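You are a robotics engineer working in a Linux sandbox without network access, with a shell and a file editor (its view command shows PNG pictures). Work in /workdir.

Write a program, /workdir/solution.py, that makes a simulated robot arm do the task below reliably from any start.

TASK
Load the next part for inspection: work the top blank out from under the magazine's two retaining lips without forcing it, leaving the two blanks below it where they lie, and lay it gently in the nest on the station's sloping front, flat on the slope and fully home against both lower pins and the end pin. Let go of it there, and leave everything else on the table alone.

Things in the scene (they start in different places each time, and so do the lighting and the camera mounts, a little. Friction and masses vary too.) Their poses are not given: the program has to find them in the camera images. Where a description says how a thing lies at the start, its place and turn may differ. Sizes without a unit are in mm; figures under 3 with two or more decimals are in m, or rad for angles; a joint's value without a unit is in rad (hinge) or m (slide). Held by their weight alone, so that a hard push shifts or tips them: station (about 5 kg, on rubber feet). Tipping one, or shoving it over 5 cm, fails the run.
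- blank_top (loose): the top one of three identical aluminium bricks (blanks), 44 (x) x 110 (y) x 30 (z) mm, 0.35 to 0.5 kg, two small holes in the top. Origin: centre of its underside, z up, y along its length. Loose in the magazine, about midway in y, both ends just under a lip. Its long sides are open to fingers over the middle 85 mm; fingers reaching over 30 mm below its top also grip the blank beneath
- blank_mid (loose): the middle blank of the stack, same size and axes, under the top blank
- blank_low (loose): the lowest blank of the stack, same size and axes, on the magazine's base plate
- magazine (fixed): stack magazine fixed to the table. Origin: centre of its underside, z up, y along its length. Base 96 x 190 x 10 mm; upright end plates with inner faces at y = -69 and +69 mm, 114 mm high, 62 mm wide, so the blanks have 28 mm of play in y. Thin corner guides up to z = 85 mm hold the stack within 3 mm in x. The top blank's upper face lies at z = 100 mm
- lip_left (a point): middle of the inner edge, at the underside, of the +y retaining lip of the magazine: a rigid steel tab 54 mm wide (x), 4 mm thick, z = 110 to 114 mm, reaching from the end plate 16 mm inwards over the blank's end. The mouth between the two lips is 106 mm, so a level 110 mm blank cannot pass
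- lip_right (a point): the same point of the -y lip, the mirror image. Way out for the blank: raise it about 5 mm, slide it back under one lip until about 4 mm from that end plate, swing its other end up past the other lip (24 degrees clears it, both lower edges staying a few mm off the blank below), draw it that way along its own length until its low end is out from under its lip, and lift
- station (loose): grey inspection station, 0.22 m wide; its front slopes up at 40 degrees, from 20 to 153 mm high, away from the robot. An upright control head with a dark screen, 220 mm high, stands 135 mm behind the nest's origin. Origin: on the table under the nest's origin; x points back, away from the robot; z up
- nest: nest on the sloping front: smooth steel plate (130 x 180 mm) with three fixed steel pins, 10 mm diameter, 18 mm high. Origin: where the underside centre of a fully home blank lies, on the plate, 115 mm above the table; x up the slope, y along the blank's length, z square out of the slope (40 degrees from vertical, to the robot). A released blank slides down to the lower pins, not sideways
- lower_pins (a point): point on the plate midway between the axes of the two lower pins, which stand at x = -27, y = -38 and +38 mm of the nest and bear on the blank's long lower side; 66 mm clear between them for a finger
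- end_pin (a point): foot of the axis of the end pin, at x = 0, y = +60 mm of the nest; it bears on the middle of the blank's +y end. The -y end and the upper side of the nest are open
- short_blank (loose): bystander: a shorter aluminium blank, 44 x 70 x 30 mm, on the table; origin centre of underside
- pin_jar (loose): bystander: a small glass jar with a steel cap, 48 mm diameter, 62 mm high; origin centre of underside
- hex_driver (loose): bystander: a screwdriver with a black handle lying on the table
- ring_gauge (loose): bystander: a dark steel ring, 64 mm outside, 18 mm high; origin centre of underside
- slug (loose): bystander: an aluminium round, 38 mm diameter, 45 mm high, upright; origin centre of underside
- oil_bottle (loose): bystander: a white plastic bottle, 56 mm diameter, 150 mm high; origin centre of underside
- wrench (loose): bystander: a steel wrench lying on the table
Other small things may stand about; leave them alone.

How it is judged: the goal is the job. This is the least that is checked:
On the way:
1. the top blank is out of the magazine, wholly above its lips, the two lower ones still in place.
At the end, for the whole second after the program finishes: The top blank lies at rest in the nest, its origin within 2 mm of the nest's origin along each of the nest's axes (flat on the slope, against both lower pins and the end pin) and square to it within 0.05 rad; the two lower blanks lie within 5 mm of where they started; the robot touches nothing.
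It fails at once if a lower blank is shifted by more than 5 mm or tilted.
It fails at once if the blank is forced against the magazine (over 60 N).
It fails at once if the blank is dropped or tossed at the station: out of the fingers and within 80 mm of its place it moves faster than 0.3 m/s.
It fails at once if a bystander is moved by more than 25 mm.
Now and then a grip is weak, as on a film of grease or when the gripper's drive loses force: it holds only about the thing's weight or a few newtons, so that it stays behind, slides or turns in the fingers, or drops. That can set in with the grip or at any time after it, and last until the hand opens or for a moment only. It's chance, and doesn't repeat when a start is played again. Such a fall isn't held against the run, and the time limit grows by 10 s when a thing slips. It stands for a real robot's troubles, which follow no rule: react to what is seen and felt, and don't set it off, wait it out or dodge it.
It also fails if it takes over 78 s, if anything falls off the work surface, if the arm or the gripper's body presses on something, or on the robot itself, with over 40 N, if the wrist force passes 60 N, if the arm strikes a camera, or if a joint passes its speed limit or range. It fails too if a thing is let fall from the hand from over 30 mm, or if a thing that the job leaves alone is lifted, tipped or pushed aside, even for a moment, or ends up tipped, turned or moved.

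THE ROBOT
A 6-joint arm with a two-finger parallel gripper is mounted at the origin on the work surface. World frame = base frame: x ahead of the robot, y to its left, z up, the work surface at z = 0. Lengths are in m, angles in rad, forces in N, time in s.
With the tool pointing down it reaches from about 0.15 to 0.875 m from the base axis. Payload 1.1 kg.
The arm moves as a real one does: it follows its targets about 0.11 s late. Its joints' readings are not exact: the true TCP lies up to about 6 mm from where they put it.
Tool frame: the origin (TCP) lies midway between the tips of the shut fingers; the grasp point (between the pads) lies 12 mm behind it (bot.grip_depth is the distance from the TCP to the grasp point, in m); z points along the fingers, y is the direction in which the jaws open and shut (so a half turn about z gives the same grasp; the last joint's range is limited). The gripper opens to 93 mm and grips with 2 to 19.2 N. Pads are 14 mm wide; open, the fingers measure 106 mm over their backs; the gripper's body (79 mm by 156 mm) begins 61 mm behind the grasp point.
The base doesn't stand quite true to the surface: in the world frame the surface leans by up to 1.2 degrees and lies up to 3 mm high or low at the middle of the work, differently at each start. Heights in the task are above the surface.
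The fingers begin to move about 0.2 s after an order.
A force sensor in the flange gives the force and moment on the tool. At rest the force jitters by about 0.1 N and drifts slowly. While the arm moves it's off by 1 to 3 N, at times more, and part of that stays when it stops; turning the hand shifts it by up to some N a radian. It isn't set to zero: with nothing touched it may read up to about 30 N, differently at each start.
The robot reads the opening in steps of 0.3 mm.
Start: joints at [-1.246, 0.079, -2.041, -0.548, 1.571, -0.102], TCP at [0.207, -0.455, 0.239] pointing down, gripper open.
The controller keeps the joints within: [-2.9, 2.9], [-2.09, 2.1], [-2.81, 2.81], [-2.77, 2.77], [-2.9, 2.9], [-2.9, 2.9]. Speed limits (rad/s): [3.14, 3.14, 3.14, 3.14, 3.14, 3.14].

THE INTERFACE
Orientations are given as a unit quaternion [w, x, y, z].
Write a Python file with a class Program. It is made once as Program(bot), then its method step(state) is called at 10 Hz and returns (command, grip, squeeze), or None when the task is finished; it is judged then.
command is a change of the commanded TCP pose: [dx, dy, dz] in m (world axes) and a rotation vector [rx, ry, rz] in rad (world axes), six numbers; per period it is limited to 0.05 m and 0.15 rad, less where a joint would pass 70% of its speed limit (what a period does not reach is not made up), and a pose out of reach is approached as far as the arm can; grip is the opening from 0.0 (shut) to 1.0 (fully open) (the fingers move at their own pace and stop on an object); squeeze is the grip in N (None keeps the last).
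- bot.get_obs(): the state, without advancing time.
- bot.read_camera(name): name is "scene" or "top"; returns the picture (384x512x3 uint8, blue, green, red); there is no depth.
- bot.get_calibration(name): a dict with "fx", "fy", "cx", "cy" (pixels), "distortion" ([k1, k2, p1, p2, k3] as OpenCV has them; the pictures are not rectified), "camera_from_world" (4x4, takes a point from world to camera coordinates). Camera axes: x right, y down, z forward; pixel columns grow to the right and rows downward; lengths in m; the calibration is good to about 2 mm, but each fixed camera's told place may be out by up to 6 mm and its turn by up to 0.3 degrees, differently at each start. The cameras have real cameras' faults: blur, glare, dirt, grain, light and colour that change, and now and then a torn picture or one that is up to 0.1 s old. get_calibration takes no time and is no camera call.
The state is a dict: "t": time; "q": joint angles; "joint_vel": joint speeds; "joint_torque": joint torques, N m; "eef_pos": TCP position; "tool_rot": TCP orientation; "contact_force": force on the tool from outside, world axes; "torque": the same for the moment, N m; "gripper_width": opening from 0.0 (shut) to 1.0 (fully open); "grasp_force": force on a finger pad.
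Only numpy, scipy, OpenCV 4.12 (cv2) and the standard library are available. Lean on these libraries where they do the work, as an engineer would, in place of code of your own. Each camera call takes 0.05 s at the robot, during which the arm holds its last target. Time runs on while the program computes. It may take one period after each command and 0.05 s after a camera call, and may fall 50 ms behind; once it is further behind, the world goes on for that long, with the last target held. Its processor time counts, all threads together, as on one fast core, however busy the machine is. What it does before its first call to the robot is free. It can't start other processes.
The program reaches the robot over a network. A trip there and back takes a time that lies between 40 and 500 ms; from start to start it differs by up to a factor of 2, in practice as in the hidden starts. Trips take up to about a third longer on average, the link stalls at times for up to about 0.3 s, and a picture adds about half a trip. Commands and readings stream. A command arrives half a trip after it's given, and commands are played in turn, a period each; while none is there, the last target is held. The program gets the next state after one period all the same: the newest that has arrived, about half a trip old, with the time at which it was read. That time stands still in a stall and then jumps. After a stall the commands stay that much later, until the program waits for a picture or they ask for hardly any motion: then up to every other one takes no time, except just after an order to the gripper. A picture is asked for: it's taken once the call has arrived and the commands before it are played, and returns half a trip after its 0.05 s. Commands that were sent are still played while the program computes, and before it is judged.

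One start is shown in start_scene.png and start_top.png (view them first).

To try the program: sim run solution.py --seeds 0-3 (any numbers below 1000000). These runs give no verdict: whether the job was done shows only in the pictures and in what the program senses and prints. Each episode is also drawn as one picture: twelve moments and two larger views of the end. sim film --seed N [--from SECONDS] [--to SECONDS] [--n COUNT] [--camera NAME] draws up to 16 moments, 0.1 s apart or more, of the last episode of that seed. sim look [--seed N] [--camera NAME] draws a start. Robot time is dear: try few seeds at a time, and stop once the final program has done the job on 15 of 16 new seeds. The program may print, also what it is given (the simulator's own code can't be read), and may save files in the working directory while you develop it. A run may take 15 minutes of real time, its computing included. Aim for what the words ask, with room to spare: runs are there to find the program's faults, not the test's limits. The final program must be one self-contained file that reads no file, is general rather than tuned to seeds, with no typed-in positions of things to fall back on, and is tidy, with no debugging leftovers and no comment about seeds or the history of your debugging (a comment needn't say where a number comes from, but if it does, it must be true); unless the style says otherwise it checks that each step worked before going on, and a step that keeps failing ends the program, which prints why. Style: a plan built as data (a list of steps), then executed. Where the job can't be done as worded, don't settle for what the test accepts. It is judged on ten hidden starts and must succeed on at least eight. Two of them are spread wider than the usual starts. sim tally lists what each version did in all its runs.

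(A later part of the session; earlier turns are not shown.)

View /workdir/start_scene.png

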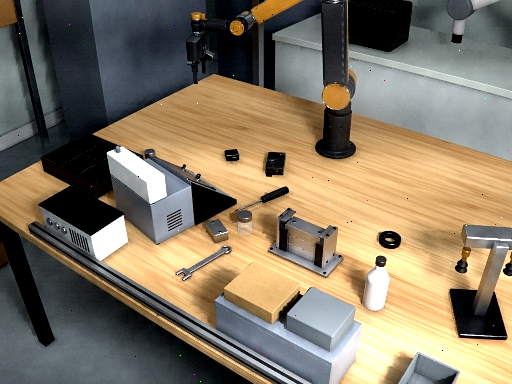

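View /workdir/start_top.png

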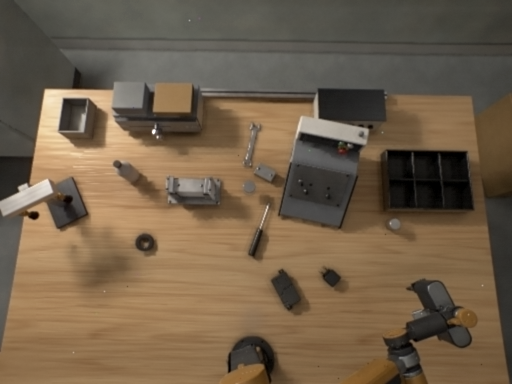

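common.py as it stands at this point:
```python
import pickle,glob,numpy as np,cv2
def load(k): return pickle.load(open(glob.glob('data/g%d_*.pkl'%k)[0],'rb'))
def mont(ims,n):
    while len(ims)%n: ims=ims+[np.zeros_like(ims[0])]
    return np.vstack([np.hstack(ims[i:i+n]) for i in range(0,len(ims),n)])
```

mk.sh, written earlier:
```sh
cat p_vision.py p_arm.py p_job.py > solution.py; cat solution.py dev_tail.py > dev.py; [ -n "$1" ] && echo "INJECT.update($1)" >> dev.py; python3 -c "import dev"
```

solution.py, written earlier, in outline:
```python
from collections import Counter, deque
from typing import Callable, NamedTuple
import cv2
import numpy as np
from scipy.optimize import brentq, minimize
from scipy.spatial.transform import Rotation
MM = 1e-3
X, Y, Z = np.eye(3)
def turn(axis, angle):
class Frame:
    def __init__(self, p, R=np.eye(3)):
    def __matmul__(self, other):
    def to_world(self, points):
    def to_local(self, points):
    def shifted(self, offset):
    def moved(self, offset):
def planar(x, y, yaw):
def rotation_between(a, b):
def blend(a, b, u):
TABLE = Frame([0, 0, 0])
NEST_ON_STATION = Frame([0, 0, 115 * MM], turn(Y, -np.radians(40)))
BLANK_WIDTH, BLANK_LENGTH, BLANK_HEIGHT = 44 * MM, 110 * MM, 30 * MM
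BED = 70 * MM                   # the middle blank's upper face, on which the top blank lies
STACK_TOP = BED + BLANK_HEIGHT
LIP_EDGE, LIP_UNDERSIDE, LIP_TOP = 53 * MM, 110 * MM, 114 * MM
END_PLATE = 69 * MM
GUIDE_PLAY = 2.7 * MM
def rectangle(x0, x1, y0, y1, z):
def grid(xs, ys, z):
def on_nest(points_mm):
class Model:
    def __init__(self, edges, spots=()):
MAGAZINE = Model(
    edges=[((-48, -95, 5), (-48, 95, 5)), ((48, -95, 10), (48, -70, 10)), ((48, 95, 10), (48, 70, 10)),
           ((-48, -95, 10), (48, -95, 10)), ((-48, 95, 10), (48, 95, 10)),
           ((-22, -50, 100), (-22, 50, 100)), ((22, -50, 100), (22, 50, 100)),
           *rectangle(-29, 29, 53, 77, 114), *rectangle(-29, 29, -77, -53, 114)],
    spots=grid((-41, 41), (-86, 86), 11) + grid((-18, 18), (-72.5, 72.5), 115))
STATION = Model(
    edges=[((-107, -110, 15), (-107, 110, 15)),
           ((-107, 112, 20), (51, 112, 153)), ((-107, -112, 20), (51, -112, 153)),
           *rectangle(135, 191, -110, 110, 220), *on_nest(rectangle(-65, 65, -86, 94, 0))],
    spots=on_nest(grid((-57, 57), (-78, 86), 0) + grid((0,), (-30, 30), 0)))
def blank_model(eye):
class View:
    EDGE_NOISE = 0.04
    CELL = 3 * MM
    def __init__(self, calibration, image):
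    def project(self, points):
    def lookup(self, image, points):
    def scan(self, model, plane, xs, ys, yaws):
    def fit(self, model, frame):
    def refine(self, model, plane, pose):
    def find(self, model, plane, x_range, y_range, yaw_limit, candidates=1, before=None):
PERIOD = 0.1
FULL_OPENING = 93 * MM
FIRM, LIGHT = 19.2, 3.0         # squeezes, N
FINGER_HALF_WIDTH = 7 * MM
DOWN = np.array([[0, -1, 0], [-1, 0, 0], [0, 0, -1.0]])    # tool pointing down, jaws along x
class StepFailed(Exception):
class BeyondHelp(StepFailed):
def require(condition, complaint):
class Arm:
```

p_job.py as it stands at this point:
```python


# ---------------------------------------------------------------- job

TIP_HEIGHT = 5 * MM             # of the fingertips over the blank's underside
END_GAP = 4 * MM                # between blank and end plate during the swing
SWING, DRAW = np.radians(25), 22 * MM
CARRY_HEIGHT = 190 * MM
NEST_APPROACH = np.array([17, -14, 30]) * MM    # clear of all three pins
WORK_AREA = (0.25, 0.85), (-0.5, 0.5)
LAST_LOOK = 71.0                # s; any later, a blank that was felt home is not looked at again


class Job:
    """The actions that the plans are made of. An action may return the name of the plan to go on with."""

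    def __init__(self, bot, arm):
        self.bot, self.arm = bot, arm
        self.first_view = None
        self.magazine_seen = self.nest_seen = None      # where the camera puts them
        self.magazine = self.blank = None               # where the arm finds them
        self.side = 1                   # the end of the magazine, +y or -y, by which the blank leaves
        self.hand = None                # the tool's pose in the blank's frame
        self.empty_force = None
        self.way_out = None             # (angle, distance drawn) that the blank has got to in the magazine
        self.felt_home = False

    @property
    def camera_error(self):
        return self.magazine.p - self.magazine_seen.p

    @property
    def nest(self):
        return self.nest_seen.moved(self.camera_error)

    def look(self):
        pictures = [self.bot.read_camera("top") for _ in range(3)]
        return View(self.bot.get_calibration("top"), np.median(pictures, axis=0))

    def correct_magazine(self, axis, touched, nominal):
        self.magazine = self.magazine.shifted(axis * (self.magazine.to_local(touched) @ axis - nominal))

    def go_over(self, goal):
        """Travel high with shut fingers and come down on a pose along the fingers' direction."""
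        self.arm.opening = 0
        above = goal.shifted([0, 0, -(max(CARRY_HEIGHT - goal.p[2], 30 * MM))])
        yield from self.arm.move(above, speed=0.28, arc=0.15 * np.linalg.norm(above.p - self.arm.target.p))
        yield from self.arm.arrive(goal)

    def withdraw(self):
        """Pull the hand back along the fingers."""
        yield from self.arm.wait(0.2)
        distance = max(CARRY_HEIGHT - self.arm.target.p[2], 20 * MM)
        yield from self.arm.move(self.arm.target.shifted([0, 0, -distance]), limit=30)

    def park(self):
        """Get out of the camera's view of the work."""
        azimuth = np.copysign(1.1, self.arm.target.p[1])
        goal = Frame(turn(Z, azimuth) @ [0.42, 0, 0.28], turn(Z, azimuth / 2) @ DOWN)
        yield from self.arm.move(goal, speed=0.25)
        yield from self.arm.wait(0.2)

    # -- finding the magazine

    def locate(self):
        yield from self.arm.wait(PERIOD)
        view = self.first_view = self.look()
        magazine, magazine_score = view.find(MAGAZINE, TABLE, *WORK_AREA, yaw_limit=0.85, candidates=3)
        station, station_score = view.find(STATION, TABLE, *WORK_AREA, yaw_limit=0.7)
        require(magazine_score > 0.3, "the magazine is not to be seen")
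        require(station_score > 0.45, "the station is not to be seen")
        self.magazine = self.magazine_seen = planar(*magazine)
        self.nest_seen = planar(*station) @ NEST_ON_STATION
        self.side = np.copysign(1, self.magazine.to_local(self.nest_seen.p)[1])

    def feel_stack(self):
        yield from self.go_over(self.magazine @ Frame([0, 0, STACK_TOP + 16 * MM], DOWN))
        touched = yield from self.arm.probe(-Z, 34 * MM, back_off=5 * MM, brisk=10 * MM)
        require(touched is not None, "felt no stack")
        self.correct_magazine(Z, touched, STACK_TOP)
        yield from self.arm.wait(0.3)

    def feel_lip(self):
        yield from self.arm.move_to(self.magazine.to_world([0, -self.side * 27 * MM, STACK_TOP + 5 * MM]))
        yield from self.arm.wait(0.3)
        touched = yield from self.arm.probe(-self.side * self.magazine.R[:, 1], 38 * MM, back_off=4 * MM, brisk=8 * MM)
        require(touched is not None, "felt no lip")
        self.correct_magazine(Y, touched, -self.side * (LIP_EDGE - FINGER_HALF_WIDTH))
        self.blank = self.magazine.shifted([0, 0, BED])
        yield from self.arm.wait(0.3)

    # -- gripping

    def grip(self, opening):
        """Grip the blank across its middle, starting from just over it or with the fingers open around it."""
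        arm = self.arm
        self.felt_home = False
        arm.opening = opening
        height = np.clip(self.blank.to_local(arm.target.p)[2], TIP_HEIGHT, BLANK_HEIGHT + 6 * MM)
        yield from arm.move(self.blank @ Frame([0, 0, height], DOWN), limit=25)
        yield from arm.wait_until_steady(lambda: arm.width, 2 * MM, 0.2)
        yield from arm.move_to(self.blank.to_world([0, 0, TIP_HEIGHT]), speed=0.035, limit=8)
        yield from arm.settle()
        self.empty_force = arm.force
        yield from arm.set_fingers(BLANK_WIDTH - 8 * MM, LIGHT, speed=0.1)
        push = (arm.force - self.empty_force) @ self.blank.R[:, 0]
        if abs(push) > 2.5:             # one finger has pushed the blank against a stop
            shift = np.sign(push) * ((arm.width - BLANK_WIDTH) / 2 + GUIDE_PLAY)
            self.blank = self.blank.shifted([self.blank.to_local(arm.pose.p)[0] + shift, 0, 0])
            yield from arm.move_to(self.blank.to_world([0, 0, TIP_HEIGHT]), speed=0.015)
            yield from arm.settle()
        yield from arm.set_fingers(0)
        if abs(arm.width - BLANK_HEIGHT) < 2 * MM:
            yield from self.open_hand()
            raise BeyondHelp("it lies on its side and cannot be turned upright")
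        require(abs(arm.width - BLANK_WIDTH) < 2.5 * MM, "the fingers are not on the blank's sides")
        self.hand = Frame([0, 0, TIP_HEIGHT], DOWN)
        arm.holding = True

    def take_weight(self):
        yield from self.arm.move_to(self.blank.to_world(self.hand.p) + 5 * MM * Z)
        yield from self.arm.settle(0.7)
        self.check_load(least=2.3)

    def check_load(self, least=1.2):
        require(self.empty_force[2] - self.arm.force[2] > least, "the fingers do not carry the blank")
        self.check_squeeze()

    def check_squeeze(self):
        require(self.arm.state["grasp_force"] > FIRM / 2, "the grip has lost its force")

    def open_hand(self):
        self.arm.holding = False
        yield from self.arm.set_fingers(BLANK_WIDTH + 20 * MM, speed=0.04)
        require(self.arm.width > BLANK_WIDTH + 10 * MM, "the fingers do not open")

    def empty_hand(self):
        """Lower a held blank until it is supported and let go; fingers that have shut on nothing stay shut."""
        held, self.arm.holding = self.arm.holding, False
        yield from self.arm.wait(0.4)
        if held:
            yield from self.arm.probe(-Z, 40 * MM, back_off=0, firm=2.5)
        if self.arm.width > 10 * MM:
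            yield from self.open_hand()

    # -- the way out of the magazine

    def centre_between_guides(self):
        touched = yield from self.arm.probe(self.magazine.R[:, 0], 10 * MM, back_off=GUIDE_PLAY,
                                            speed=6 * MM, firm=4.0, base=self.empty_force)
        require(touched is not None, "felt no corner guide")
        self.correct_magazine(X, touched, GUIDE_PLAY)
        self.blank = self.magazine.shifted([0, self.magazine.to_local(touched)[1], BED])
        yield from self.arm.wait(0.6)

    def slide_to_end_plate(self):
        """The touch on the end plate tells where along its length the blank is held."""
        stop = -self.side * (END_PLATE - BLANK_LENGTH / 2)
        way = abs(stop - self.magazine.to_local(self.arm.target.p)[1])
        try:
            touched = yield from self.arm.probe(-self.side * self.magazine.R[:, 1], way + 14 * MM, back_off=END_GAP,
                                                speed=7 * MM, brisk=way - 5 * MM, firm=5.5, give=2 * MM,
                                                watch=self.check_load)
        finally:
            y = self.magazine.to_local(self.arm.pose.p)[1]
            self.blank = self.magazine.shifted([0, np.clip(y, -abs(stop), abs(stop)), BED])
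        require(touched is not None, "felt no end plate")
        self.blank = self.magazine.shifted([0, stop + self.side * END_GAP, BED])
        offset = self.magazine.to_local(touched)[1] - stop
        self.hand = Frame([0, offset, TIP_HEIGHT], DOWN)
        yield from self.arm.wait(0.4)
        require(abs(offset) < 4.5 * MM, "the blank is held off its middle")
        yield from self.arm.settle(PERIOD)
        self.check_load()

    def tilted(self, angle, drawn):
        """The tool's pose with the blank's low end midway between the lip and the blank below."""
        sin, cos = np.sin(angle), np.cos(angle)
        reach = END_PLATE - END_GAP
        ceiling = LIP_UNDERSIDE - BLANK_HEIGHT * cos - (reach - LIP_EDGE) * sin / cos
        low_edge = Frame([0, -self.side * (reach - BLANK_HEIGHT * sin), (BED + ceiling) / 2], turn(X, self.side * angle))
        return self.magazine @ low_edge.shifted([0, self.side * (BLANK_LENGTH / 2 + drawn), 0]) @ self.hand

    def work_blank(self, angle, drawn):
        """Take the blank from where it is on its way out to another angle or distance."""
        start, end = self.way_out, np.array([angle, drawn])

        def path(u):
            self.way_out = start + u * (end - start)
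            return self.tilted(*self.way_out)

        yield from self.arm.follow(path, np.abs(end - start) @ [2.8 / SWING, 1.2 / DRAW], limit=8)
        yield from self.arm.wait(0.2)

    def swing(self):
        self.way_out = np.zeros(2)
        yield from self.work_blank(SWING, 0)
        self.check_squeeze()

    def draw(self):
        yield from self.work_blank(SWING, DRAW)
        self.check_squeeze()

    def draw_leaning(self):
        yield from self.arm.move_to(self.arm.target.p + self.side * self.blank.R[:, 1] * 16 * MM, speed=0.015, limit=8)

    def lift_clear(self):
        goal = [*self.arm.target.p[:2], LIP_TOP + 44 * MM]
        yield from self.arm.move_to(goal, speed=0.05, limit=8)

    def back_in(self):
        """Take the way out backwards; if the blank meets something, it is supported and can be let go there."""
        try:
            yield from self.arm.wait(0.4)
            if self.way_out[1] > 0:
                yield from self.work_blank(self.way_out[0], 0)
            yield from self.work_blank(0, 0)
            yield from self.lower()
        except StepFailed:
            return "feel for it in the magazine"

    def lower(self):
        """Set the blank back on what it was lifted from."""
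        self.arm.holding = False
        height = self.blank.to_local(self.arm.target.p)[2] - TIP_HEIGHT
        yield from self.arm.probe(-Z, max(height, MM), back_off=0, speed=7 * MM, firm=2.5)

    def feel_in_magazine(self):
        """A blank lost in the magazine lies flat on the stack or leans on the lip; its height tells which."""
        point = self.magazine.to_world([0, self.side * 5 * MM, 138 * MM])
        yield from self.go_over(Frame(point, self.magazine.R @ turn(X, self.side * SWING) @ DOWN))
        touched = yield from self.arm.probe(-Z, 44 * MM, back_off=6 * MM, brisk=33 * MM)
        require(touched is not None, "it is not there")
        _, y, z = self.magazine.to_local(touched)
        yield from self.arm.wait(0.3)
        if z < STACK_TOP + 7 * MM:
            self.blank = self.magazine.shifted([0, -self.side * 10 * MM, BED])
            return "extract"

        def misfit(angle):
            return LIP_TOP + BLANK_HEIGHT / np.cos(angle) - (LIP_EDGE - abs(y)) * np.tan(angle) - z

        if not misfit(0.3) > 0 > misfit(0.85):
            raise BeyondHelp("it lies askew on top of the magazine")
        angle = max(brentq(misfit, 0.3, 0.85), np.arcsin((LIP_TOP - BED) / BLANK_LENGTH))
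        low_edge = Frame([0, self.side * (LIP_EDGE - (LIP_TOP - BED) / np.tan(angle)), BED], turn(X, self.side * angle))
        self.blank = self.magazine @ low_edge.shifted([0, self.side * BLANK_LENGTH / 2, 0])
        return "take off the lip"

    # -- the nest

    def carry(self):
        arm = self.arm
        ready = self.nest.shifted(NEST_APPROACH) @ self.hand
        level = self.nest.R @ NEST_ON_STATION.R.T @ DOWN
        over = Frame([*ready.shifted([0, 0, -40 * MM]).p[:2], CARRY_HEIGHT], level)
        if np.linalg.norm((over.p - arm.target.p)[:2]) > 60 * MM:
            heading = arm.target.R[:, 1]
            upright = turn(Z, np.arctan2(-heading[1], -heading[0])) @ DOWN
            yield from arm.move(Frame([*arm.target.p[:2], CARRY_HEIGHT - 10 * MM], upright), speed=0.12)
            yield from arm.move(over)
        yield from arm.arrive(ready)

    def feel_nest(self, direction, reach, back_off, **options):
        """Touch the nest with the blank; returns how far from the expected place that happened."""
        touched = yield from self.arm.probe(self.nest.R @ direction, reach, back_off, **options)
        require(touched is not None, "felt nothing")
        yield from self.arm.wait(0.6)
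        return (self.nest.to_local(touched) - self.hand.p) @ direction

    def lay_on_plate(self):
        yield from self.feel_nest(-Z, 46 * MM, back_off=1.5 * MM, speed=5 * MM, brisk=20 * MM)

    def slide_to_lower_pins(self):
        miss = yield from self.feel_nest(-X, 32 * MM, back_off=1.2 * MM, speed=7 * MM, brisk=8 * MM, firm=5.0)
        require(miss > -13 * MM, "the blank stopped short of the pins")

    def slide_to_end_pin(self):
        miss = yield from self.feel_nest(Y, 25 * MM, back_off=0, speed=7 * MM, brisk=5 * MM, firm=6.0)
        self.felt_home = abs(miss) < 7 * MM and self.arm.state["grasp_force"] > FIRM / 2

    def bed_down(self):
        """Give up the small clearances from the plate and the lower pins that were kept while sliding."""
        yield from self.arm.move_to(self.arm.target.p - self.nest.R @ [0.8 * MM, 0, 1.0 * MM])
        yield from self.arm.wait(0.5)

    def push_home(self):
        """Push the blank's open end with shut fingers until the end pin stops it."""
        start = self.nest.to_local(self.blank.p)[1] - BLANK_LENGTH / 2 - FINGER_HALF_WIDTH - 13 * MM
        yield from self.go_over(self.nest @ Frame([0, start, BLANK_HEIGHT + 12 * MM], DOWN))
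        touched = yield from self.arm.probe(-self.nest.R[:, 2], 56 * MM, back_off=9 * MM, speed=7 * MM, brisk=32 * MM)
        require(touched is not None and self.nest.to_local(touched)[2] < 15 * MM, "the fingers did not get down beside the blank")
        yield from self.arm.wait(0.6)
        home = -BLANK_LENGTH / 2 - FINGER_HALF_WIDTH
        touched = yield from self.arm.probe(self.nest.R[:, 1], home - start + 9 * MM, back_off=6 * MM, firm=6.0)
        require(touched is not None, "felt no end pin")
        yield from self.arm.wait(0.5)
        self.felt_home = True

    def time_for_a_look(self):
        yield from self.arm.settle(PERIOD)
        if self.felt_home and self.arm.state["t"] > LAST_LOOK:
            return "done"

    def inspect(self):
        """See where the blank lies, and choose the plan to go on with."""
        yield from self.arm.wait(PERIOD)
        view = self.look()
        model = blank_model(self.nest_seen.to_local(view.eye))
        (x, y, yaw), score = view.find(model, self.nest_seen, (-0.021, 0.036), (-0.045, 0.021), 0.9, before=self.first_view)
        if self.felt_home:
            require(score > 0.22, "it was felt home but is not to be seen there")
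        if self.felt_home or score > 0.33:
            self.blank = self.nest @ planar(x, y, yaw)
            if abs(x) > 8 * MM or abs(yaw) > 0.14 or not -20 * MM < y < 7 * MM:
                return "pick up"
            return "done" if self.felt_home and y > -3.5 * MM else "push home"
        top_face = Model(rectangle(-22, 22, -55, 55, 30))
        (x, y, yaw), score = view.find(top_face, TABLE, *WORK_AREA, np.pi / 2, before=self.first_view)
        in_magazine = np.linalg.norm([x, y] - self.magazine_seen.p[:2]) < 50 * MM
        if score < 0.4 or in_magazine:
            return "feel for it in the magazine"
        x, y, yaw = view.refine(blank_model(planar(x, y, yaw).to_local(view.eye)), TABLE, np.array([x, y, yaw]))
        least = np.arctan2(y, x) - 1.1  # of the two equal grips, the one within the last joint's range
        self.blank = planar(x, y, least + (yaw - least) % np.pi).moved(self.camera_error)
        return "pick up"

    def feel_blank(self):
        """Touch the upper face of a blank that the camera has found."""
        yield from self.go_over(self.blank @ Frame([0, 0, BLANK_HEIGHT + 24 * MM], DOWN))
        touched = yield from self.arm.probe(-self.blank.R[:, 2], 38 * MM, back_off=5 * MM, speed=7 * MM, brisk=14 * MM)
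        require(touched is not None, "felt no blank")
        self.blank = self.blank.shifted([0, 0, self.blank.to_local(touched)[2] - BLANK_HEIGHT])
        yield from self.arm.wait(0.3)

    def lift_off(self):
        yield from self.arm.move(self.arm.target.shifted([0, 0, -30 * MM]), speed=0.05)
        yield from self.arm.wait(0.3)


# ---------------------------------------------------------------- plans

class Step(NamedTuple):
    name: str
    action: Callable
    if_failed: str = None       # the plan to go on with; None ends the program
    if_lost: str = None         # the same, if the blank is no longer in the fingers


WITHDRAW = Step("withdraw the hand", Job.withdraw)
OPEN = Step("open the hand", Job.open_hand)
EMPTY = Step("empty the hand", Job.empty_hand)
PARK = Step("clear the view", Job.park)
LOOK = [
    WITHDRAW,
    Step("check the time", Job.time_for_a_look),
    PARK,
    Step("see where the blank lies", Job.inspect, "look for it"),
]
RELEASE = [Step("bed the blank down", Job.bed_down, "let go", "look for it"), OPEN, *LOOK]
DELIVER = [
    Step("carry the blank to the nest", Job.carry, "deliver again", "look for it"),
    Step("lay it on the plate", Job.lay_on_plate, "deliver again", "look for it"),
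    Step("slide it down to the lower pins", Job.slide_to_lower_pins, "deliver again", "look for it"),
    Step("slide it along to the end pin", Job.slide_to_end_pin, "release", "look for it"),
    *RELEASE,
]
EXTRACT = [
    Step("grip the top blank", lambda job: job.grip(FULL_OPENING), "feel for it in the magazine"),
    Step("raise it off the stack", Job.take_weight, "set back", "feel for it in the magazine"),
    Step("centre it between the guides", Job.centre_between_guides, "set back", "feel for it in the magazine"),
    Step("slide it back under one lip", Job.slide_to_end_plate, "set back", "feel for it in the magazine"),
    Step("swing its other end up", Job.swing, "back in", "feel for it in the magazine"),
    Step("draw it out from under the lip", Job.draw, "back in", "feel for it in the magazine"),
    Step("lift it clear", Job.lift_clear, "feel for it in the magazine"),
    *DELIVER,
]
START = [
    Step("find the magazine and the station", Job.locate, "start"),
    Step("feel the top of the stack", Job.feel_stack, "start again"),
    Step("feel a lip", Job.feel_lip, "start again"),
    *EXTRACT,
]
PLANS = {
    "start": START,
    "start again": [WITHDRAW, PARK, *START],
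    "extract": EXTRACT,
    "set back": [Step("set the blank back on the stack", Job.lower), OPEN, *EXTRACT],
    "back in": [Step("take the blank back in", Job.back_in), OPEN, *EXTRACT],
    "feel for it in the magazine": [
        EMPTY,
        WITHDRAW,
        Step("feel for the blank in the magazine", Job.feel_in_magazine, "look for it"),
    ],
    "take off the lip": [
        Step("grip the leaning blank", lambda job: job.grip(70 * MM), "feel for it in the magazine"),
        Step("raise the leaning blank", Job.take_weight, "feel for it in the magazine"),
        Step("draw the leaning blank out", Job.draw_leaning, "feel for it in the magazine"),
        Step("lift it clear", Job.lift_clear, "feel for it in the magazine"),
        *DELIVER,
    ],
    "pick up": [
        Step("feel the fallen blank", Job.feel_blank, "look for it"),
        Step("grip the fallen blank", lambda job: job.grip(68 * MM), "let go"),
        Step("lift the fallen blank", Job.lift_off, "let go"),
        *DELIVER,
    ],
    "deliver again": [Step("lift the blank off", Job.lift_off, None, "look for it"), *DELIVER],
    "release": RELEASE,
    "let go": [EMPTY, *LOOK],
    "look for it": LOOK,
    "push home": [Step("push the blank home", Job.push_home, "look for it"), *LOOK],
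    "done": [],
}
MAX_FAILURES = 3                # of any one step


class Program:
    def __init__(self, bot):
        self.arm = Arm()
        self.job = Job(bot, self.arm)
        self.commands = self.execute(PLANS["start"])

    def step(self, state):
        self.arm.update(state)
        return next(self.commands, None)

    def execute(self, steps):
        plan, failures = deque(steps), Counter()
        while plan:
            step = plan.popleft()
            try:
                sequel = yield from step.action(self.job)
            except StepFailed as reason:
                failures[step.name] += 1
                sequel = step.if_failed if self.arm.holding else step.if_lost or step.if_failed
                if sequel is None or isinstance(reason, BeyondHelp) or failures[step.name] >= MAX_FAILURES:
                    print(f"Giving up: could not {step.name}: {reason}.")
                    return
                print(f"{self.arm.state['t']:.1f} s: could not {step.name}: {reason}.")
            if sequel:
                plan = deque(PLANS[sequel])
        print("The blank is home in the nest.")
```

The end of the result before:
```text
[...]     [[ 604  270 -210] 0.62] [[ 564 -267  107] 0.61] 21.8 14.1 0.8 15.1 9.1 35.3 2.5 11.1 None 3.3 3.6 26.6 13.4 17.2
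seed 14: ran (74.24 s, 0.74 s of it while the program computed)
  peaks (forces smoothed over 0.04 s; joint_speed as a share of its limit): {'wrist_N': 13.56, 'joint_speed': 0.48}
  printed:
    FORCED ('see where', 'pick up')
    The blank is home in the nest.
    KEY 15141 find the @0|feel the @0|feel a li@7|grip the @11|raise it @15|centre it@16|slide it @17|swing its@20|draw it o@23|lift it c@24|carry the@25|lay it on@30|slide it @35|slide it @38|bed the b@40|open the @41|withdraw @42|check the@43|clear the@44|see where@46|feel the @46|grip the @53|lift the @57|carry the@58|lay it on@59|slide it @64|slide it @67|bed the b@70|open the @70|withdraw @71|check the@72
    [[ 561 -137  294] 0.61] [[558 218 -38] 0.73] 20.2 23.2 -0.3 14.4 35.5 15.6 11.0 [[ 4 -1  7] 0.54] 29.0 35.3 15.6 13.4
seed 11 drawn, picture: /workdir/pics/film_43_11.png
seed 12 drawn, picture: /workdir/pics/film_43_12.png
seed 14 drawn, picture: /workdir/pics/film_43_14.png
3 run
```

```bash
cd /workdir; sed -i 's/abs(offset) < 4.5 \* MM/abs(offset) < 6.5 * MM/; s/\[0, -self.side \* 10 \* MM, BED\])/[0, -self.side * 8 * MM, BED])/' p_job.py; sh mk.sh
cat > t_low.py <<'E'
from solution import *
from common import *
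ims=[]
for f in sorted(glob.glob('data/pic[s2]_*.pkl')):
    cal,pics,fr=pickle.load(open(f,'rb'))
    top=[p for p in pics if p[0]=='top']
    if len(top)<4: continue
    row=[]
    for I,z in ((np.mean([p[3] for p in top[:2]],0),100),(np.mean([p[3] for p in top[-2:]],0),70)):
        v=View(cal['top'],I);M=Frame(*fr['magazine_seen'])
        U,V=np.meshgrid(np.arange(40,-40,-.4),np.arange(95,-95,-.4),indexing='ij')
        im=cv2.normalize(v.lookup(I.astype(np.float32),M.to_world(np.dstack([U,V,0*U+z])*MM)),None,0,255,cv2.NORM_MINMAX).astype(np.uint8)
        for y in (40,-40): cv2.circle(im,(round((95-y)/.4),100),12,(0,0,255),1)
        row.append(im)
    ims+=row
cv2.imwrite('a.png',mont(ims,4))
E
python3 t_low.py
```

View /workdir/a.png

```bash
cd /workdir; sed -n '/^# -* job/,$p' solution.py; awk 'length>120{print FILENAME": "FNR}' solution.py
```

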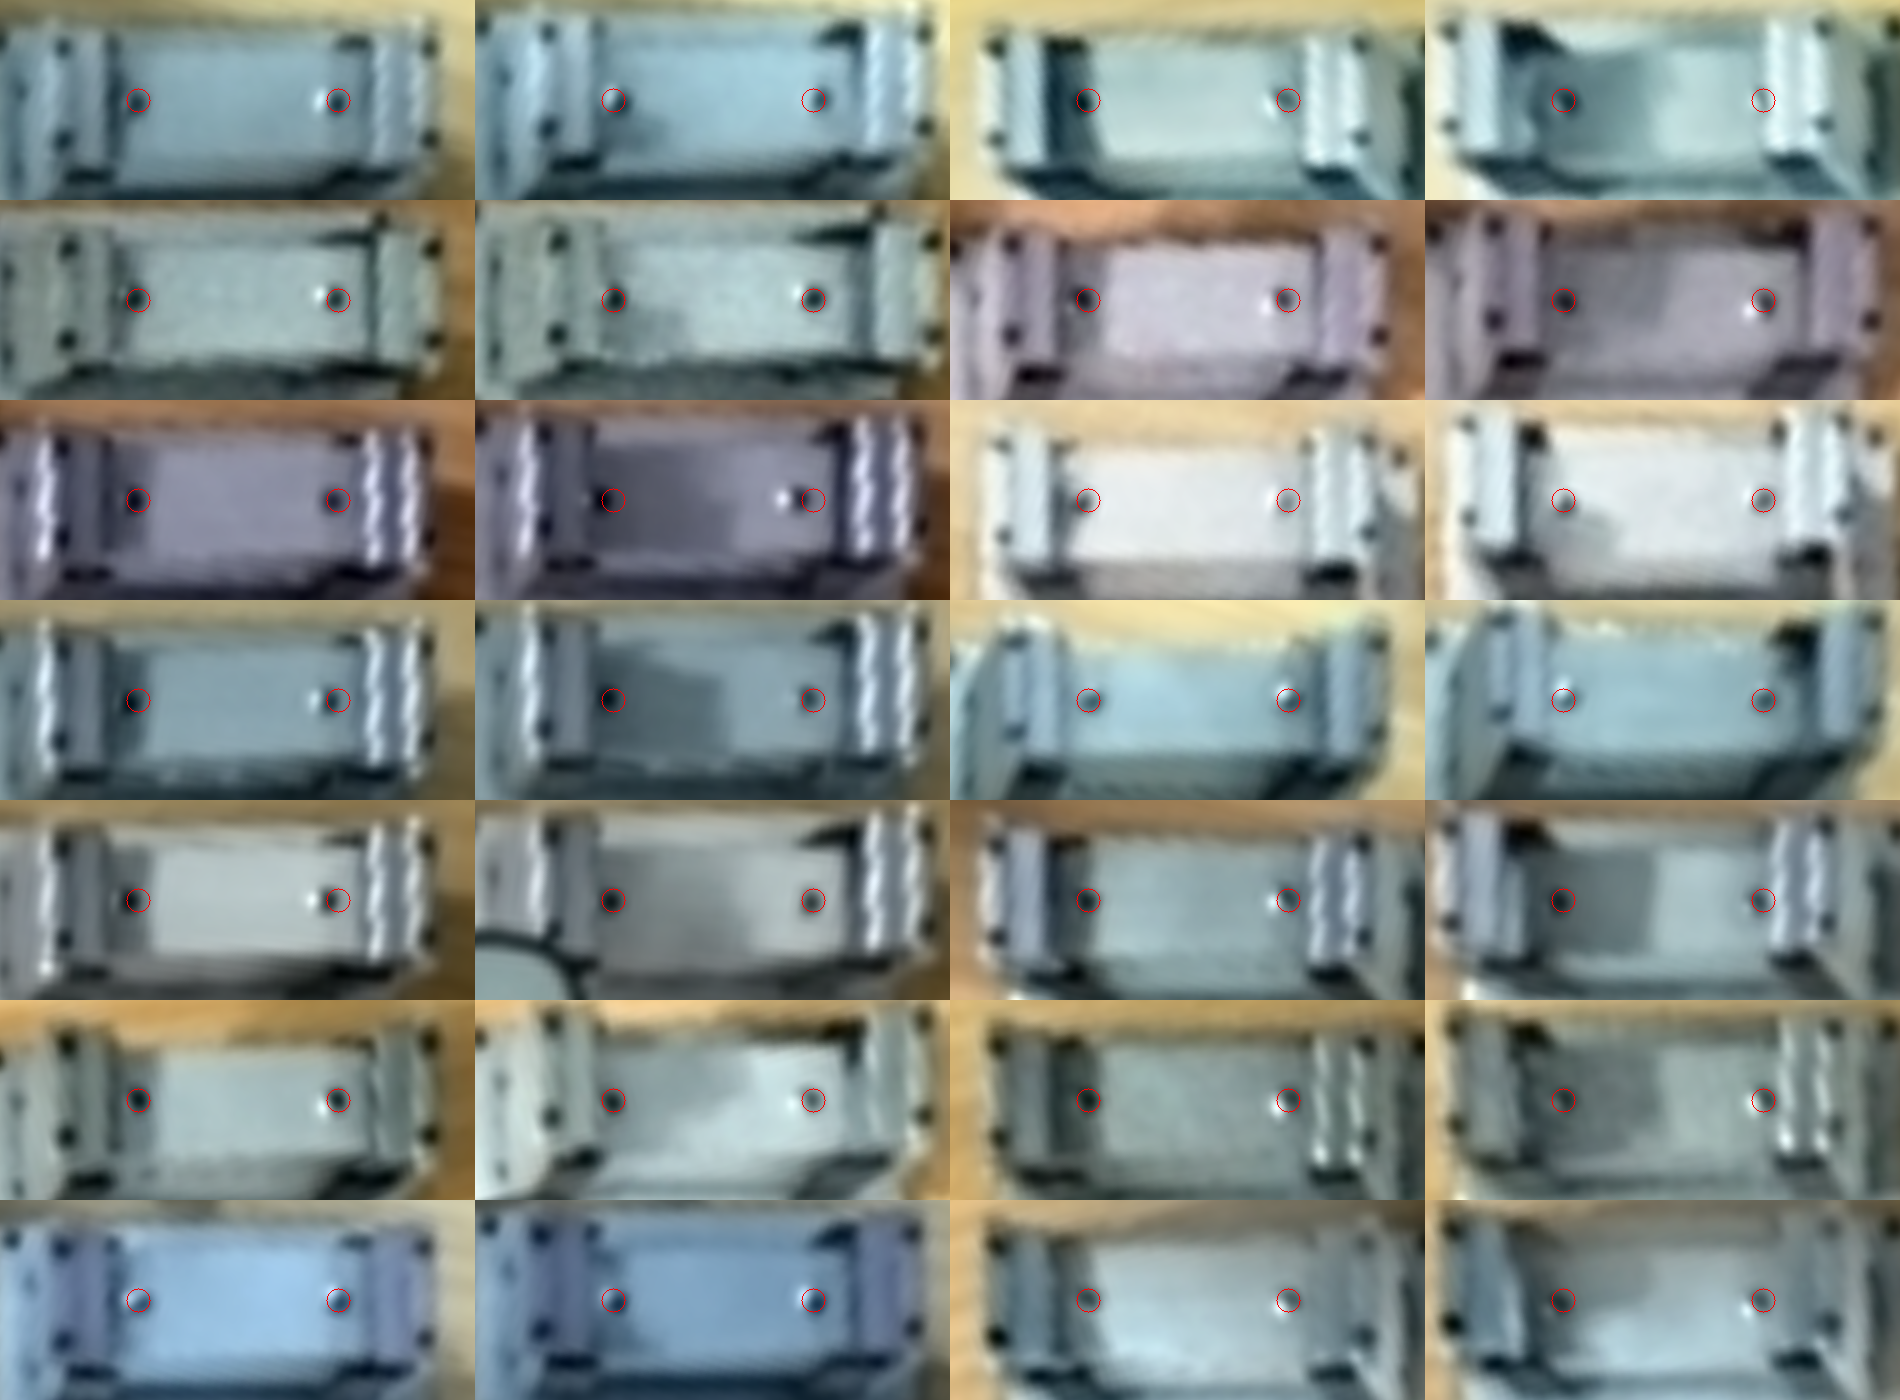

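```text
# ---------------------------------------------------------------- job

TIP_HEIGHT = 5 * MM             # of the fingertips over the blank's underside
END_GAP = 4 * MM                # between blank and end plate during the swing
SWING, DRAW = np.radians(25), 22 * MM
CARRY_HEIGHT = 190 * MM
NEST_APPROACH = np.array([17, -14, 30]) * MM    # clear of all three pins
WORK_AREA = (0.25, 0.85), (-0.5, 0.5)
LAST_LOOK = 71.0                # s; any later, a blank that was felt home is not looked at again


class Job:
    """The actions that the plans are made of. An action may return the name of the plan to go on with."""

    def __init__(self, bot, arm):
        self.bot, self.arm = bot, arm
        self.first_view = None
        self.magazine_seen = self.nest_seen = None      # where the camera puts them
        self.magazine = self.blank = None               # where the arm finds them
        self.side = 1                   # the end of the magazine, +y or -y, by which the blank leaves
        self.hand = None                # the tool's pose in the blank's frame
        self.empty_force = None
        self.way_out = None             # (angle, distance drawn) that the blank has got to in the magazine
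        self.felt_home = False

    @property
    def camera_error(self):
        return self.magazine.p - self.magazine_seen.p

    @property
    def nest(self):
        return self.nest_seen.moved(self.camera_error)

    def look(self):
        pictures = [self.bot.read_camera("top") for _ in range(3)]
        return View(self.bot.get_calibration("top"), np.median(pictures, axis=0))

    def correct_magazine(self, axis, touched, nominal):
        self.magazine = self.magazine.shifted(axis * (self.magazine.to_local(touched) @ axis - nominal))

    def go_over(self, goal):
        """Travel high with shut fingers and come down on a pose along the fingers' direction."""
        self.arm.opening = 0
        above = goal.shifted([0, 0, -(max(CARRY_HEIGHT - goal.p[2], 30 * MM))])
        yield from self.arm.move(above, speed=0.28, arc=0.15 * np.linalg.norm(above.p - self.arm.target.p))
        yield from self.arm.arrive(goal)

    def withdraw(self):
        """Pull the hand back along the fingers."""
        yield from self.arm.wait(0.2)
        distance = max(CARRY_HEIGHT - self.arm.target.p[2], 20 * MM)
        yield from self.arm.move(self.arm.target.shifted([0, 0, -distance]), limit=30)

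    def park(self):
        """Get out of the camera's view of the work."""
        azimuth = np.copysign(1.1, self.arm.target.p[1])
        goal = Frame(turn(Z, azimuth) @ [0.42, 0, 0.28], turn(Z, azimuth / 2) @ DOWN)
        yield from self.arm.move(goal, speed=0.25)
        yield from self.arm.wait(0.2)

    # -- finding the magazine

    def locate(self):
        yield from self.arm.wait(PERIOD)
        view = self.first_view = self.look()
        magazine, magazine_score = view.find(MAGAZINE, TABLE, *WORK_AREA, yaw_limit=0.85, candidates=3)
        station, station_score = view.find(STATION, TABLE, *WORK_AREA, yaw_limit=0.7)
        require(magazine_score > 0.3, "the magazine is not to be seen")
        require(station_score > 0.45, "the station is not to be seen")
        self.magazine = self.magazine_seen = planar(*magazine)
        self.nest_seen = planar(*station) @ NEST_ON_STATION
        self.side = np.copysign(1, self.magazine.to_local(self.nest_seen.p)[1])

    def feel_stack(self):
        yield from self.go_over(self.magazine @ Frame([0, 0, STACK_TOP + 16 * MM], DOWN))
        touched = yield from self.arm.probe(-Z, 34 * MM, back_off=5 * MM, brisk=10 * MM)
        require(touched is not None, "felt no stack")
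        self.correct_magazine(Z, touched, STACK_TOP)
        yield from self.arm.wait(0.3)

    def feel_lip(self):
        yield from self.arm.move_to(self.magazine.to_world([0, -self.side * 27 * MM, STACK_TOP + 5 * MM]))
        yield from self.arm.wait(0.3)
        touched = yield from self.arm.probe(-self.side * self.magazine.R[:, 1], 38 * MM, back_off=4 * MM, brisk=8 * MM)
        require(touched is not None, "felt no lip")
        self.correct_magazine(Y, touched, -self.side * (LIP_EDGE - FINGER_HALF_WIDTH))
        self.blank = self.magazine.shifted([0, 0, BED])
        yield from self.arm.wait(0.3)

    # -- gripping

    def grip(self, opening):
        """Grip the blank across its middle, starting from just over it or with the fingers open around it."""
        arm = self.arm
        self.felt_home = False
        arm.opening = opening
        height = np.clip(self.blank.to_local(arm.target.p)[2], TIP_HEIGHT, BLANK_HEIGHT + 6 * MM)
        yield from arm.move(self.blank @ Frame([0, 0, height], DOWN), limit=25)
        yield from arm.wait_until_steady(lambda: arm.width, 2 * MM, 0.2)
        yield from arm.move_to(self.blank.to_world([0, 0, TIP_HEIGHT]), speed=0.035, limit=8)
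        yield from arm.settle()
        self.empty_force = arm.force
        yield from arm.set_fingers(BLANK_WIDTH - 8 * MM, LIGHT, speed=0.1)
        push = (arm.force - self.empty_force) @ self.blank.R[:, 0]
        if abs(push) > 2.5:             # one finger has pushed the blank against a stop
            shift = np.sign(push) * ((arm.width - BLANK_WIDTH) / 2 + GUIDE_PLAY)
            self.blank = self.blank.shifted([self.blank.to_local(arm.pose.p)[0] + shift, 0, 0])
            yield from arm.move_to(self.blank.to_world([0, 0, TIP_HEIGHT]), speed=0.015)
            yield from arm.settle()
        yield from arm.set_fingers(0)
        if abs(arm.width - BLANK_HEIGHT) < 2 * MM:
            yield from self.open_hand()
            raise BeyondHelp("it lies on its side and cannot be turned upright")
        require(abs(arm.width - BLANK_WIDTH) < 2.5 * MM, "the fingers are not on the blank's sides")
        self.hand = Frame([0, 0, TIP_HEIGHT], DOWN)
        arm.holding = True

    def take_weight(self):
        yield from self.arm.move_to(self.blank.to_world(self.hand.p) + 5 * MM * Z)
        yield from self.arm.settle(0.7)
        self.check_load(least=2.3)

    def check_load(self, least=1.2):
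        require(self.empty_force[2] - self.arm.force[2] > least, "the fingers do not carry the blank")
        self.check_squeeze()

    def check_squeeze(self):
        require(self.arm.state["grasp_force"] > FIRM / 2, "the grip has lost its force")

    def open_hand(self):
        self.arm.holding = False
        yield from self.arm.set_fingers(BLANK_WIDTH + 20 * MM, speed=0.04)
        require(self.arm.width > BLANK_WIDTH + 10 * MM, "the fingers do not open")

    def empty_hand(self):
        """Lower a held blank until it is supported and let go; fingers that have shut on nothing stay shut."""
        held, self.arm.holding = self.arm.holding, False
        yield from self.arm.wait(0.4)
        if held:
            yield from self.arm.probe(-Z, 40 * MM, back_off=0, firm=2.5)
        if self.arm.width > 10 * MM:
            yield from self.open_hand()

    # -- the way out of the magazine

    def centre_between_guides(self):
        touched = yield from self.arm.probe(self.magazine.R[:, 0], 10 * MM, back_off=GUIDE_PLAY,
                                            speed=6 * MM, firm=4.0, base=self.empty_force)
        require(touched is not None, "felt no corner guide")
        self.correct_magazine(X, touched, GUIDE_PLAY)
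        self.blank = self.magazine.shifted([0, self.magazine.to_local(touched)[1], BED])
        yield from self.arm.wait(0.6)

    def slide_to_end_plate(self):
        """The touch on the end plate tells where along its length the blank is held."""
        stop = -self.side * (END_PLATE - BLANK_LENGTH / 2)
        way = abs(stop - self.magazine.to_local(self.arm.target.p)[1])
        try:
            touched = yield from self.arm.probe(-self.side * self.magazine.R[:, 1], way + 14 * MM, back_off=END_GAP,
                                                speed=7 * MM, brisk=way - 5 * MM, firm=5.5, give=2 * MM,
                                                watch=self.check_load)
        finally:
            y = self.magazine.to_local(self.arm.pose.p)[1]
            self.blank = self.magazine.shifted([0, np.clip(y, -abs(stop), abs(stop)), BED])
        require(touched is not None, "felt no end plate")
        self.blank = self.magazine.shifted([0, stop + self.side * END_GAP, BED])
        offset = self.magazine.to_local(touched)[1] - stop
        self.hand = Frame([0, offset, TIP_HEIGHT], DOWN)
        yield from self.arm.wait(0.4)
        require(abs(offset) < 6.5 * MM, "the blank is held off its middle")
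        yield from self.arm.settle(PERIOD)
        self.check_load()

    def tilted(self, angle, drawn):
        """The tool's pose with the blank's low end midway between the lip and the blank below."""
        sin, cos = np.sin(angle), np.cos(angle)
        reach = END_PLATE - END_GAP
        ceiling = LIP_UNDERSIDE - BLANK_HEIGHT * cos - (reach - LIP_EDGE) * sin / cos
        low_edge = Frame([0, -self.side * (reach - BLANK_HEIGHT * sin), (BED + ceiling) / 2], turn(X, self.side * angle))
        return self.magazine @ low_edge.shifted([0, self.side * (BLANK_LENGTH / 2 + drawn), 0]) @ self.hand

    def work_blank(self, angle, drawn):
        """Take the blank from where it is on its way out to another angle or distance."""
        start, end = self.way_out, np.array([angle, drawn])

        def path(u):
            self.way_out = start + u * (end - start)
            return self.tilted(*self.way_out)

        yield from self.arm.follow(path, np.abs(end - start) @ [2.8 / SWING, 1.2 / DRAW], limit=8)
        yield from self.arm.wait(0.2)

    def swing(self):
        self.way_out = np.zeros(2)
        yield from self.work_blank(SWING, 0)
        self.check_squeeze()

    def draw(self):
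        yield from self.work_blank(SWING, DRAW)
        self.check_squeeze()

    def draw_leaning(self):
        yield from self.arm.move_to(self.arm.target.p + self.side * self.blank.R[:, 1] * 16 * MM, speed=0.015, limit=8)

    def lift_clear(self):
        goal = [*self.arm.target.p[:2], LIP_TOP + 44 * MM]
        yield from self.arm.move_to(goal, speed=0.05, limit=8)

    def back_in(self):
        """Take the way out backwards; if the blank meets something, it is supported and can be let go there."""
        try:
            yield from self.arm.wait(0.4)
            if self.way_out[1] > 0:
                yield from self.work_blank(self.way_out[0], 0)
            yield from self.work_blank(0, 0)
            yield from self.lower()
        except StepFailed:
            return "feel for it in the magazine"

    def lower(self):
        """Set the blank back on what it was lifted from."""
        self.arm.holding = False
        height = self.blank.to_local(self.arm.target.p)[2] - TIP_HEIGHT
        yield from self.arm.probe(-Z, max(height, MM), back_off=0, speed=7 * MM, firm=2.5)

    def feel_in_magazine(self):
        """A blank lost in the magazine lies flat on the stack or leans on the lip; its height tells which."""
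        point = self.magazine.to_world([0, self.side * 5 * MM, 138 * MM])
        yield from self.go_over(Frame(point, self.magazine.R @ turn(X, self.side * SWING) @ DOWN))
        touched = yield from self.arm.probe(-Z, 44 * MM, back_off=6 * MM, brisk=33 * MM)
        require(touched is not None, "it is not there")
        _, y, z = self.magazine.to_local(touched)
        yield from self.arm.wait(0.3)
        if z < STACK_TOP + 7 * MM:
            self.blank = self.magazine.shifted([0, -self.side * 8 * MM, BED])
            return "extract"

        def misfit(angle):
            return LIP_TOP + BLANK_HEIGHT / np.cos(angle) - (LIP_EDGE - abs(y)) * np.tan(angle) - z

        if not misfit(0.3) > 0 > misfit(0.85):
            raise BeyondHelp("it lies askew on top of the magazine")
        angle = max(brentq(misfit, 0.3, 0.85), np.arcsin((LIP_TOP - BED) / BLANK_LENGTH))
        low_edge = Frame([0, self.side * (LIP_EDGE - (LIP_TOP - BED) / np.tan(angle)), BED], turn(X, self.side * angle))
        self.blank = self.magazine @ low_edge.shifted([0, self.side * BLANK_LENGTH / 2, 0])
        return "take off the lip"

    # -- the nest

    def carry(self):
        arm = self.arm
        ready = self.nest.shifted(NEST_APPROACH) @ self.hand
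        level = self.nest.R @ NEST_ON_STATION.R.T @ DOWN
        over = Frame([*ready.shifted([0, 0, -40 * MM]).p[:2], CARRY_HEIGHT], level)
        if np.linalg.norm((over.p - arm.target.p)[:2]) > 60 * MM:
            heading = arm.target.R[:, 1]
            upright = turn(Z, np.arctan2(-heading[1], -heading[0])) @ DOWN
            yield from arm.move(Frame([*arm.target.p[:2], CARRY_HEIGHT - 10 * MM], upright), speed=0.12)
            yield from arm.move(over)
        yield from arm.arrive(ready)

    def feel_nest(self, direction, reach, back_off, **options):
        """Touch the nest with the blank; returns how far from the expected place that happened."""
        touched = yield from self.arm.probe(self.nest.R @ direction, reach, back_off, **options)
        require(touched is not None, "felt nothing")
        yield from self.arm.wait(0.6)
        return (self.nest.to_local(touched) - self.hand.p) @ direction

    def lay_on_plate(self):
        yield from self.feel_nest(-Z, 46 * MM, back_off=1.5 * MM, speed=5 * MM, brisk=20 * MM)

    def slide_to_lower_pins(self):
        miss = yield from self.feel_nest(-X, 32 * MM, back_off=1.2 * MM, speed=7 * MM, brisk=8 * MM, firm=5.0)
        require(miss > -13 * MM, "the blank stopped short of the pins")

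    def slide_to_end_pin(self):
        miss = yield from self.feel_nest(Y, 25 * MM, back_off=0, speed=7 * MM, brisk=5 * MM, firm=6.0)
        self.felt_home = abs(miss) < 7 * MM and self.arm.state["grasp_force"] > FIRM / 2

    def bed_down(self):
        """Give up the small clearances from the plate and the lower pins that were kept while sliding."""
        yield from self.arm.move_to(self.arm.target.p - self.nest.R @ [0.8 * MM, 0, 1.0 * MM])
        yield from self.arm.wait(0.5)

    def push_home(self):
        """Push the blank's open end with shut fingers until the end pin stops it."""
        start = self.nest.to_local(self.blank.p)[1] - BLANK_LENGTH / 2 - FINGER_HALF_WIDTH - 13 * MM
        yield from self.go_over(self.nest @ Frame([0, start, BLANK_HEIGHT + 12 * MM], DOWN))
        touched = yield from self.arm.probe(-self.nest.R[:, 2], 56 * MM, back_off=9 * MM, speed=7 * MM, brisk=32 * MM)
        require(touched is not None and self.nest.to_local(touched)[2] < 15 * MM, "the fingers did not get down beside the blank")
        yield from self.arm.wait(0.6)
        home = -BLANK_LENGTH / 2 - FINGER_HALF_WIDTH
        touched = yield from self.arm.probe(self.nest.R[:, 1], home - start + 9 * MM, back_off=6 * MM, firm=6.0)
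        require(touched is not None, "felt no end pin")
        yield from self.arm.wait(0.5)
        self.felt_home = True

    def time_for_a_look(self):
        yield from self.arm.settle(PERIOD)
        if self.felt_home and self.arm.state["t"] > LAST_LOOK:
            return "done"

    def inspect(self):
        """See where the blank lies, and choose the plan to go on with."""
        yield from self.arm.wait(PERIOD)
        view = self.look()
        model = blank_model(self.nest_seen.to_local(view.eye))
        (x, y, yaw), score = view.find(model, self.nest_seen, (-0.021, 0.036), (-0.045, 0.021), 0.9, before=self.first_view)
        if self.felt_home:
            require(score > 0.22, "it was felt home but is not to be seen there")
        if self.felt_home or score > 0.33:
            self.blank = self.nest @ planar(x, y, yaw)
            if abs(x) > 8 * MM or abs(yaw) > 0.14 or not -20 * MM < y < 7 * MM:
                return "pick up"
            return "done" if self.felt_home and y > -3.5 * MM else "push home"
        top_face = Model(rectangle(-22, 22, -55, 55, 30))
        (x, y, yaw), score = view.find(top_face, TABLE, *WORK_AREA, np.pi / 2, before=self.first_view)
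        in_magazine = np.linalg.norm([x, y] - self.magazine_seen.p[:2]) < 50 * MM
        if score < 0.4 or in_magazine:
            return "feel for it in the magazine"
        x, y, yaw = view.refine(blank_model(planar(x, y, yaw).to_local(view.eye)), TABLE, np.array([x, y, yaw]))
        least = np.arctan2(y, x) - 1.1  # of the two equal grips, the one within the last joint's range
        self.blank = planar(x, y, least + (yaw - least) % np.pi).moved(self.camera_error)
        return "pick up"

    def feel_blank(self):
        """Touch the upper face of a blank that the camera has found."""
        yield from self.go_over(self.blank @ Frame([0, 0, BLANK_HEIGHT + 24 * MM], DOWN))
        touched = yield from self.arm.probe(-self.blank.R[:, 2], 38 * MM, back_off=5 * MM, speed=7 * MM, brisk=14 * MM)
        require(touched is not None, "felt no blank")
        self.blank = self.blank.shifted([0, 0, self.blank.to_local(touched)[2] - BLANK_HEIGHT])
        yield from self.arm.wait(0.3)

    def lift_off(self):
        yield from self.arm.move(self.arm.target.shifted([0, 0, -30 * MM]), speed=0.05)
        yield from self.arm.wait(0.3)


# ---------------------------------------------------------------- plans

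class Step(NamedTuple):
    name: str
    action: Callable
    if_failed: str = None       # the plan to go on with; None ends the program
    if_lost: str = None         # the same, if the blank is no longer in the fingers


WITHDRAW = Step("withdraw the hand", Job.withdraw)
OPEN = Step("open the hand", Job.open_hand)
EMPTY = Step("empty the hand", Job.empty_hand)
PARK = Step("clear the view", Job.park)
LOOK = [
    WITHDRAW,
    Step("check the time", Job.time_for_a_look),
    PARK,
    Step("see where the blank lies", Job.inspect, "look for it"),
]
RELEASE = [Step("bed the blank down", Job.bed_down, "let go", "look for it"), OPEN, *LOOK]
DELIVER = [
    Step("carry the blank to the nest", Job.carry, "deliver again", "look for it"),
    Step("lay it on the plate", Job.lay_on_plate, "deliver again", "look for it"),
    Step("slide it down to the lower pins", Job.slide_to_lower_pins, "deliver again", "look for it"),
    Step("slide it along to the end pin", Job.slide_to_end_pin, "release", "look for it"),
    *RELEASE,
]
EXTRACT = [
    Step("grip the top blank", lambda job: job.grip(FULL_OPENING), "feel for it in the magazine"),
    Step("raise it off the stack", Job.take_weight, "set back", "feel for it in the magazine"),
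    Step("centre it between the guides", Job.centre_between_guides, "set back", "feel for it in the magazine"),
    Step("slide it back under one lip", Job.slide_to_end_plate, "set back", "feel for it in the magazine"),
    Step("swing its other end up", Job.swing, "back in", "feel for it in the magazine"),
    Step("draw it out from under the lip", Job.draw, "back in", "feel for it in the magazine"),
    Step("lift it clear", Job.lift_clear, "feel for it in the magazine"),
    *DELIVER,
]
START = [
    Step("find the magazine and the station", Job.locate, "start"),
    Step("feel the top of the stack", Job.feel_stack, "start again"),
    Step("feel a lip", Job.feel_lip, "start again"),
    *EXTRACT,
]
PLANS = {
    "start": START,
    "start again": [WITHDRAW, PARK, *START],
    "extract": EXTRACT,
    "set back": [Step("set the blank back on the stack", Job.lower), OPEN, *EXTRACT],
    "back in": [Step("take the blank back in", Job.back_in), OPEN, *EXTRACT],
    "feel for it in the magazine": [
        EMPTY,
        WITHDRAW,
        Step("feel for the blank in the magazine", Job.feel_in_magazine, "look for it"),
    ],
    "take off the lip": [
        Step("grip the leaning blank", lambda job: job.grip(70 * MM), "feel for it in the magazine"),
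        Step("raise the leaning blank", Job.take_weight, "feel for it in the magazine"),
        Step("draw the leaning blank out", Job.draw_leaning, "feel for it in the magazine"),
        Step("lift it clear", Job.lift_clear, "feel for it in the magazine"),
        *DELIVER,
    ],
    "pick up": [
        Step("feel the fallen blank", Job.feel_blank, "look for it"),
        Step("grip the fallen blank", lambda job: job.grip(68 * MM), "let go"),
        Step("lift the fallen blank", Job.lift_off, "let go"),
        *DELIVER,
    ],
    "deliver again": [Step("lift the blank off", Job.lift_off, None, "look for it"), *DELIVER],
    "release": RELEASE,
    "let go": [EMPTY, *LOOK],
    "look for it": LOOK,
    "push home": [Step("push the blank home", Job.push_home, "look for it"), *LOOK],
    "done": [],
}
MAX_FAILURES = 3                # of any one step


class Program:
    def __init__(self, bot):
        self.arm = Arm()
        self.job = Job(bot, self.arm)
        self.commands = self.execute(PLANS["start"])

    def step(self, state):
        self.arm.update(state)
        return next(self.commands, None)

    def execute(self, steps):
        plan, failures = deque(steps), Counter()
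        while plan:
            step = plan.popleft()
            try:
                sequel = yield from step.action(self.job)
            except StepFailed as reason:
                failures[step.name] += 1
                sequel = step.if_failed if self.arm.holding else step.if_lost or step.if_failed
                if sequel is None or isinstance(reason, BeyondHelp) or failures[step.name] >= MAX_FAILURES:
                    print(f"Giving up: could not {step.name}: {reason}.")
                    return
                print(f"{self.arm.state['t']:.1f} s: could not {step.name}: {reason}.")
            if sequel:
                plan = deque(PLANS[sequel])
        print("The blank is home in the nest.")
solution.py: 541
solution.py: 652
solution.py: 670
```

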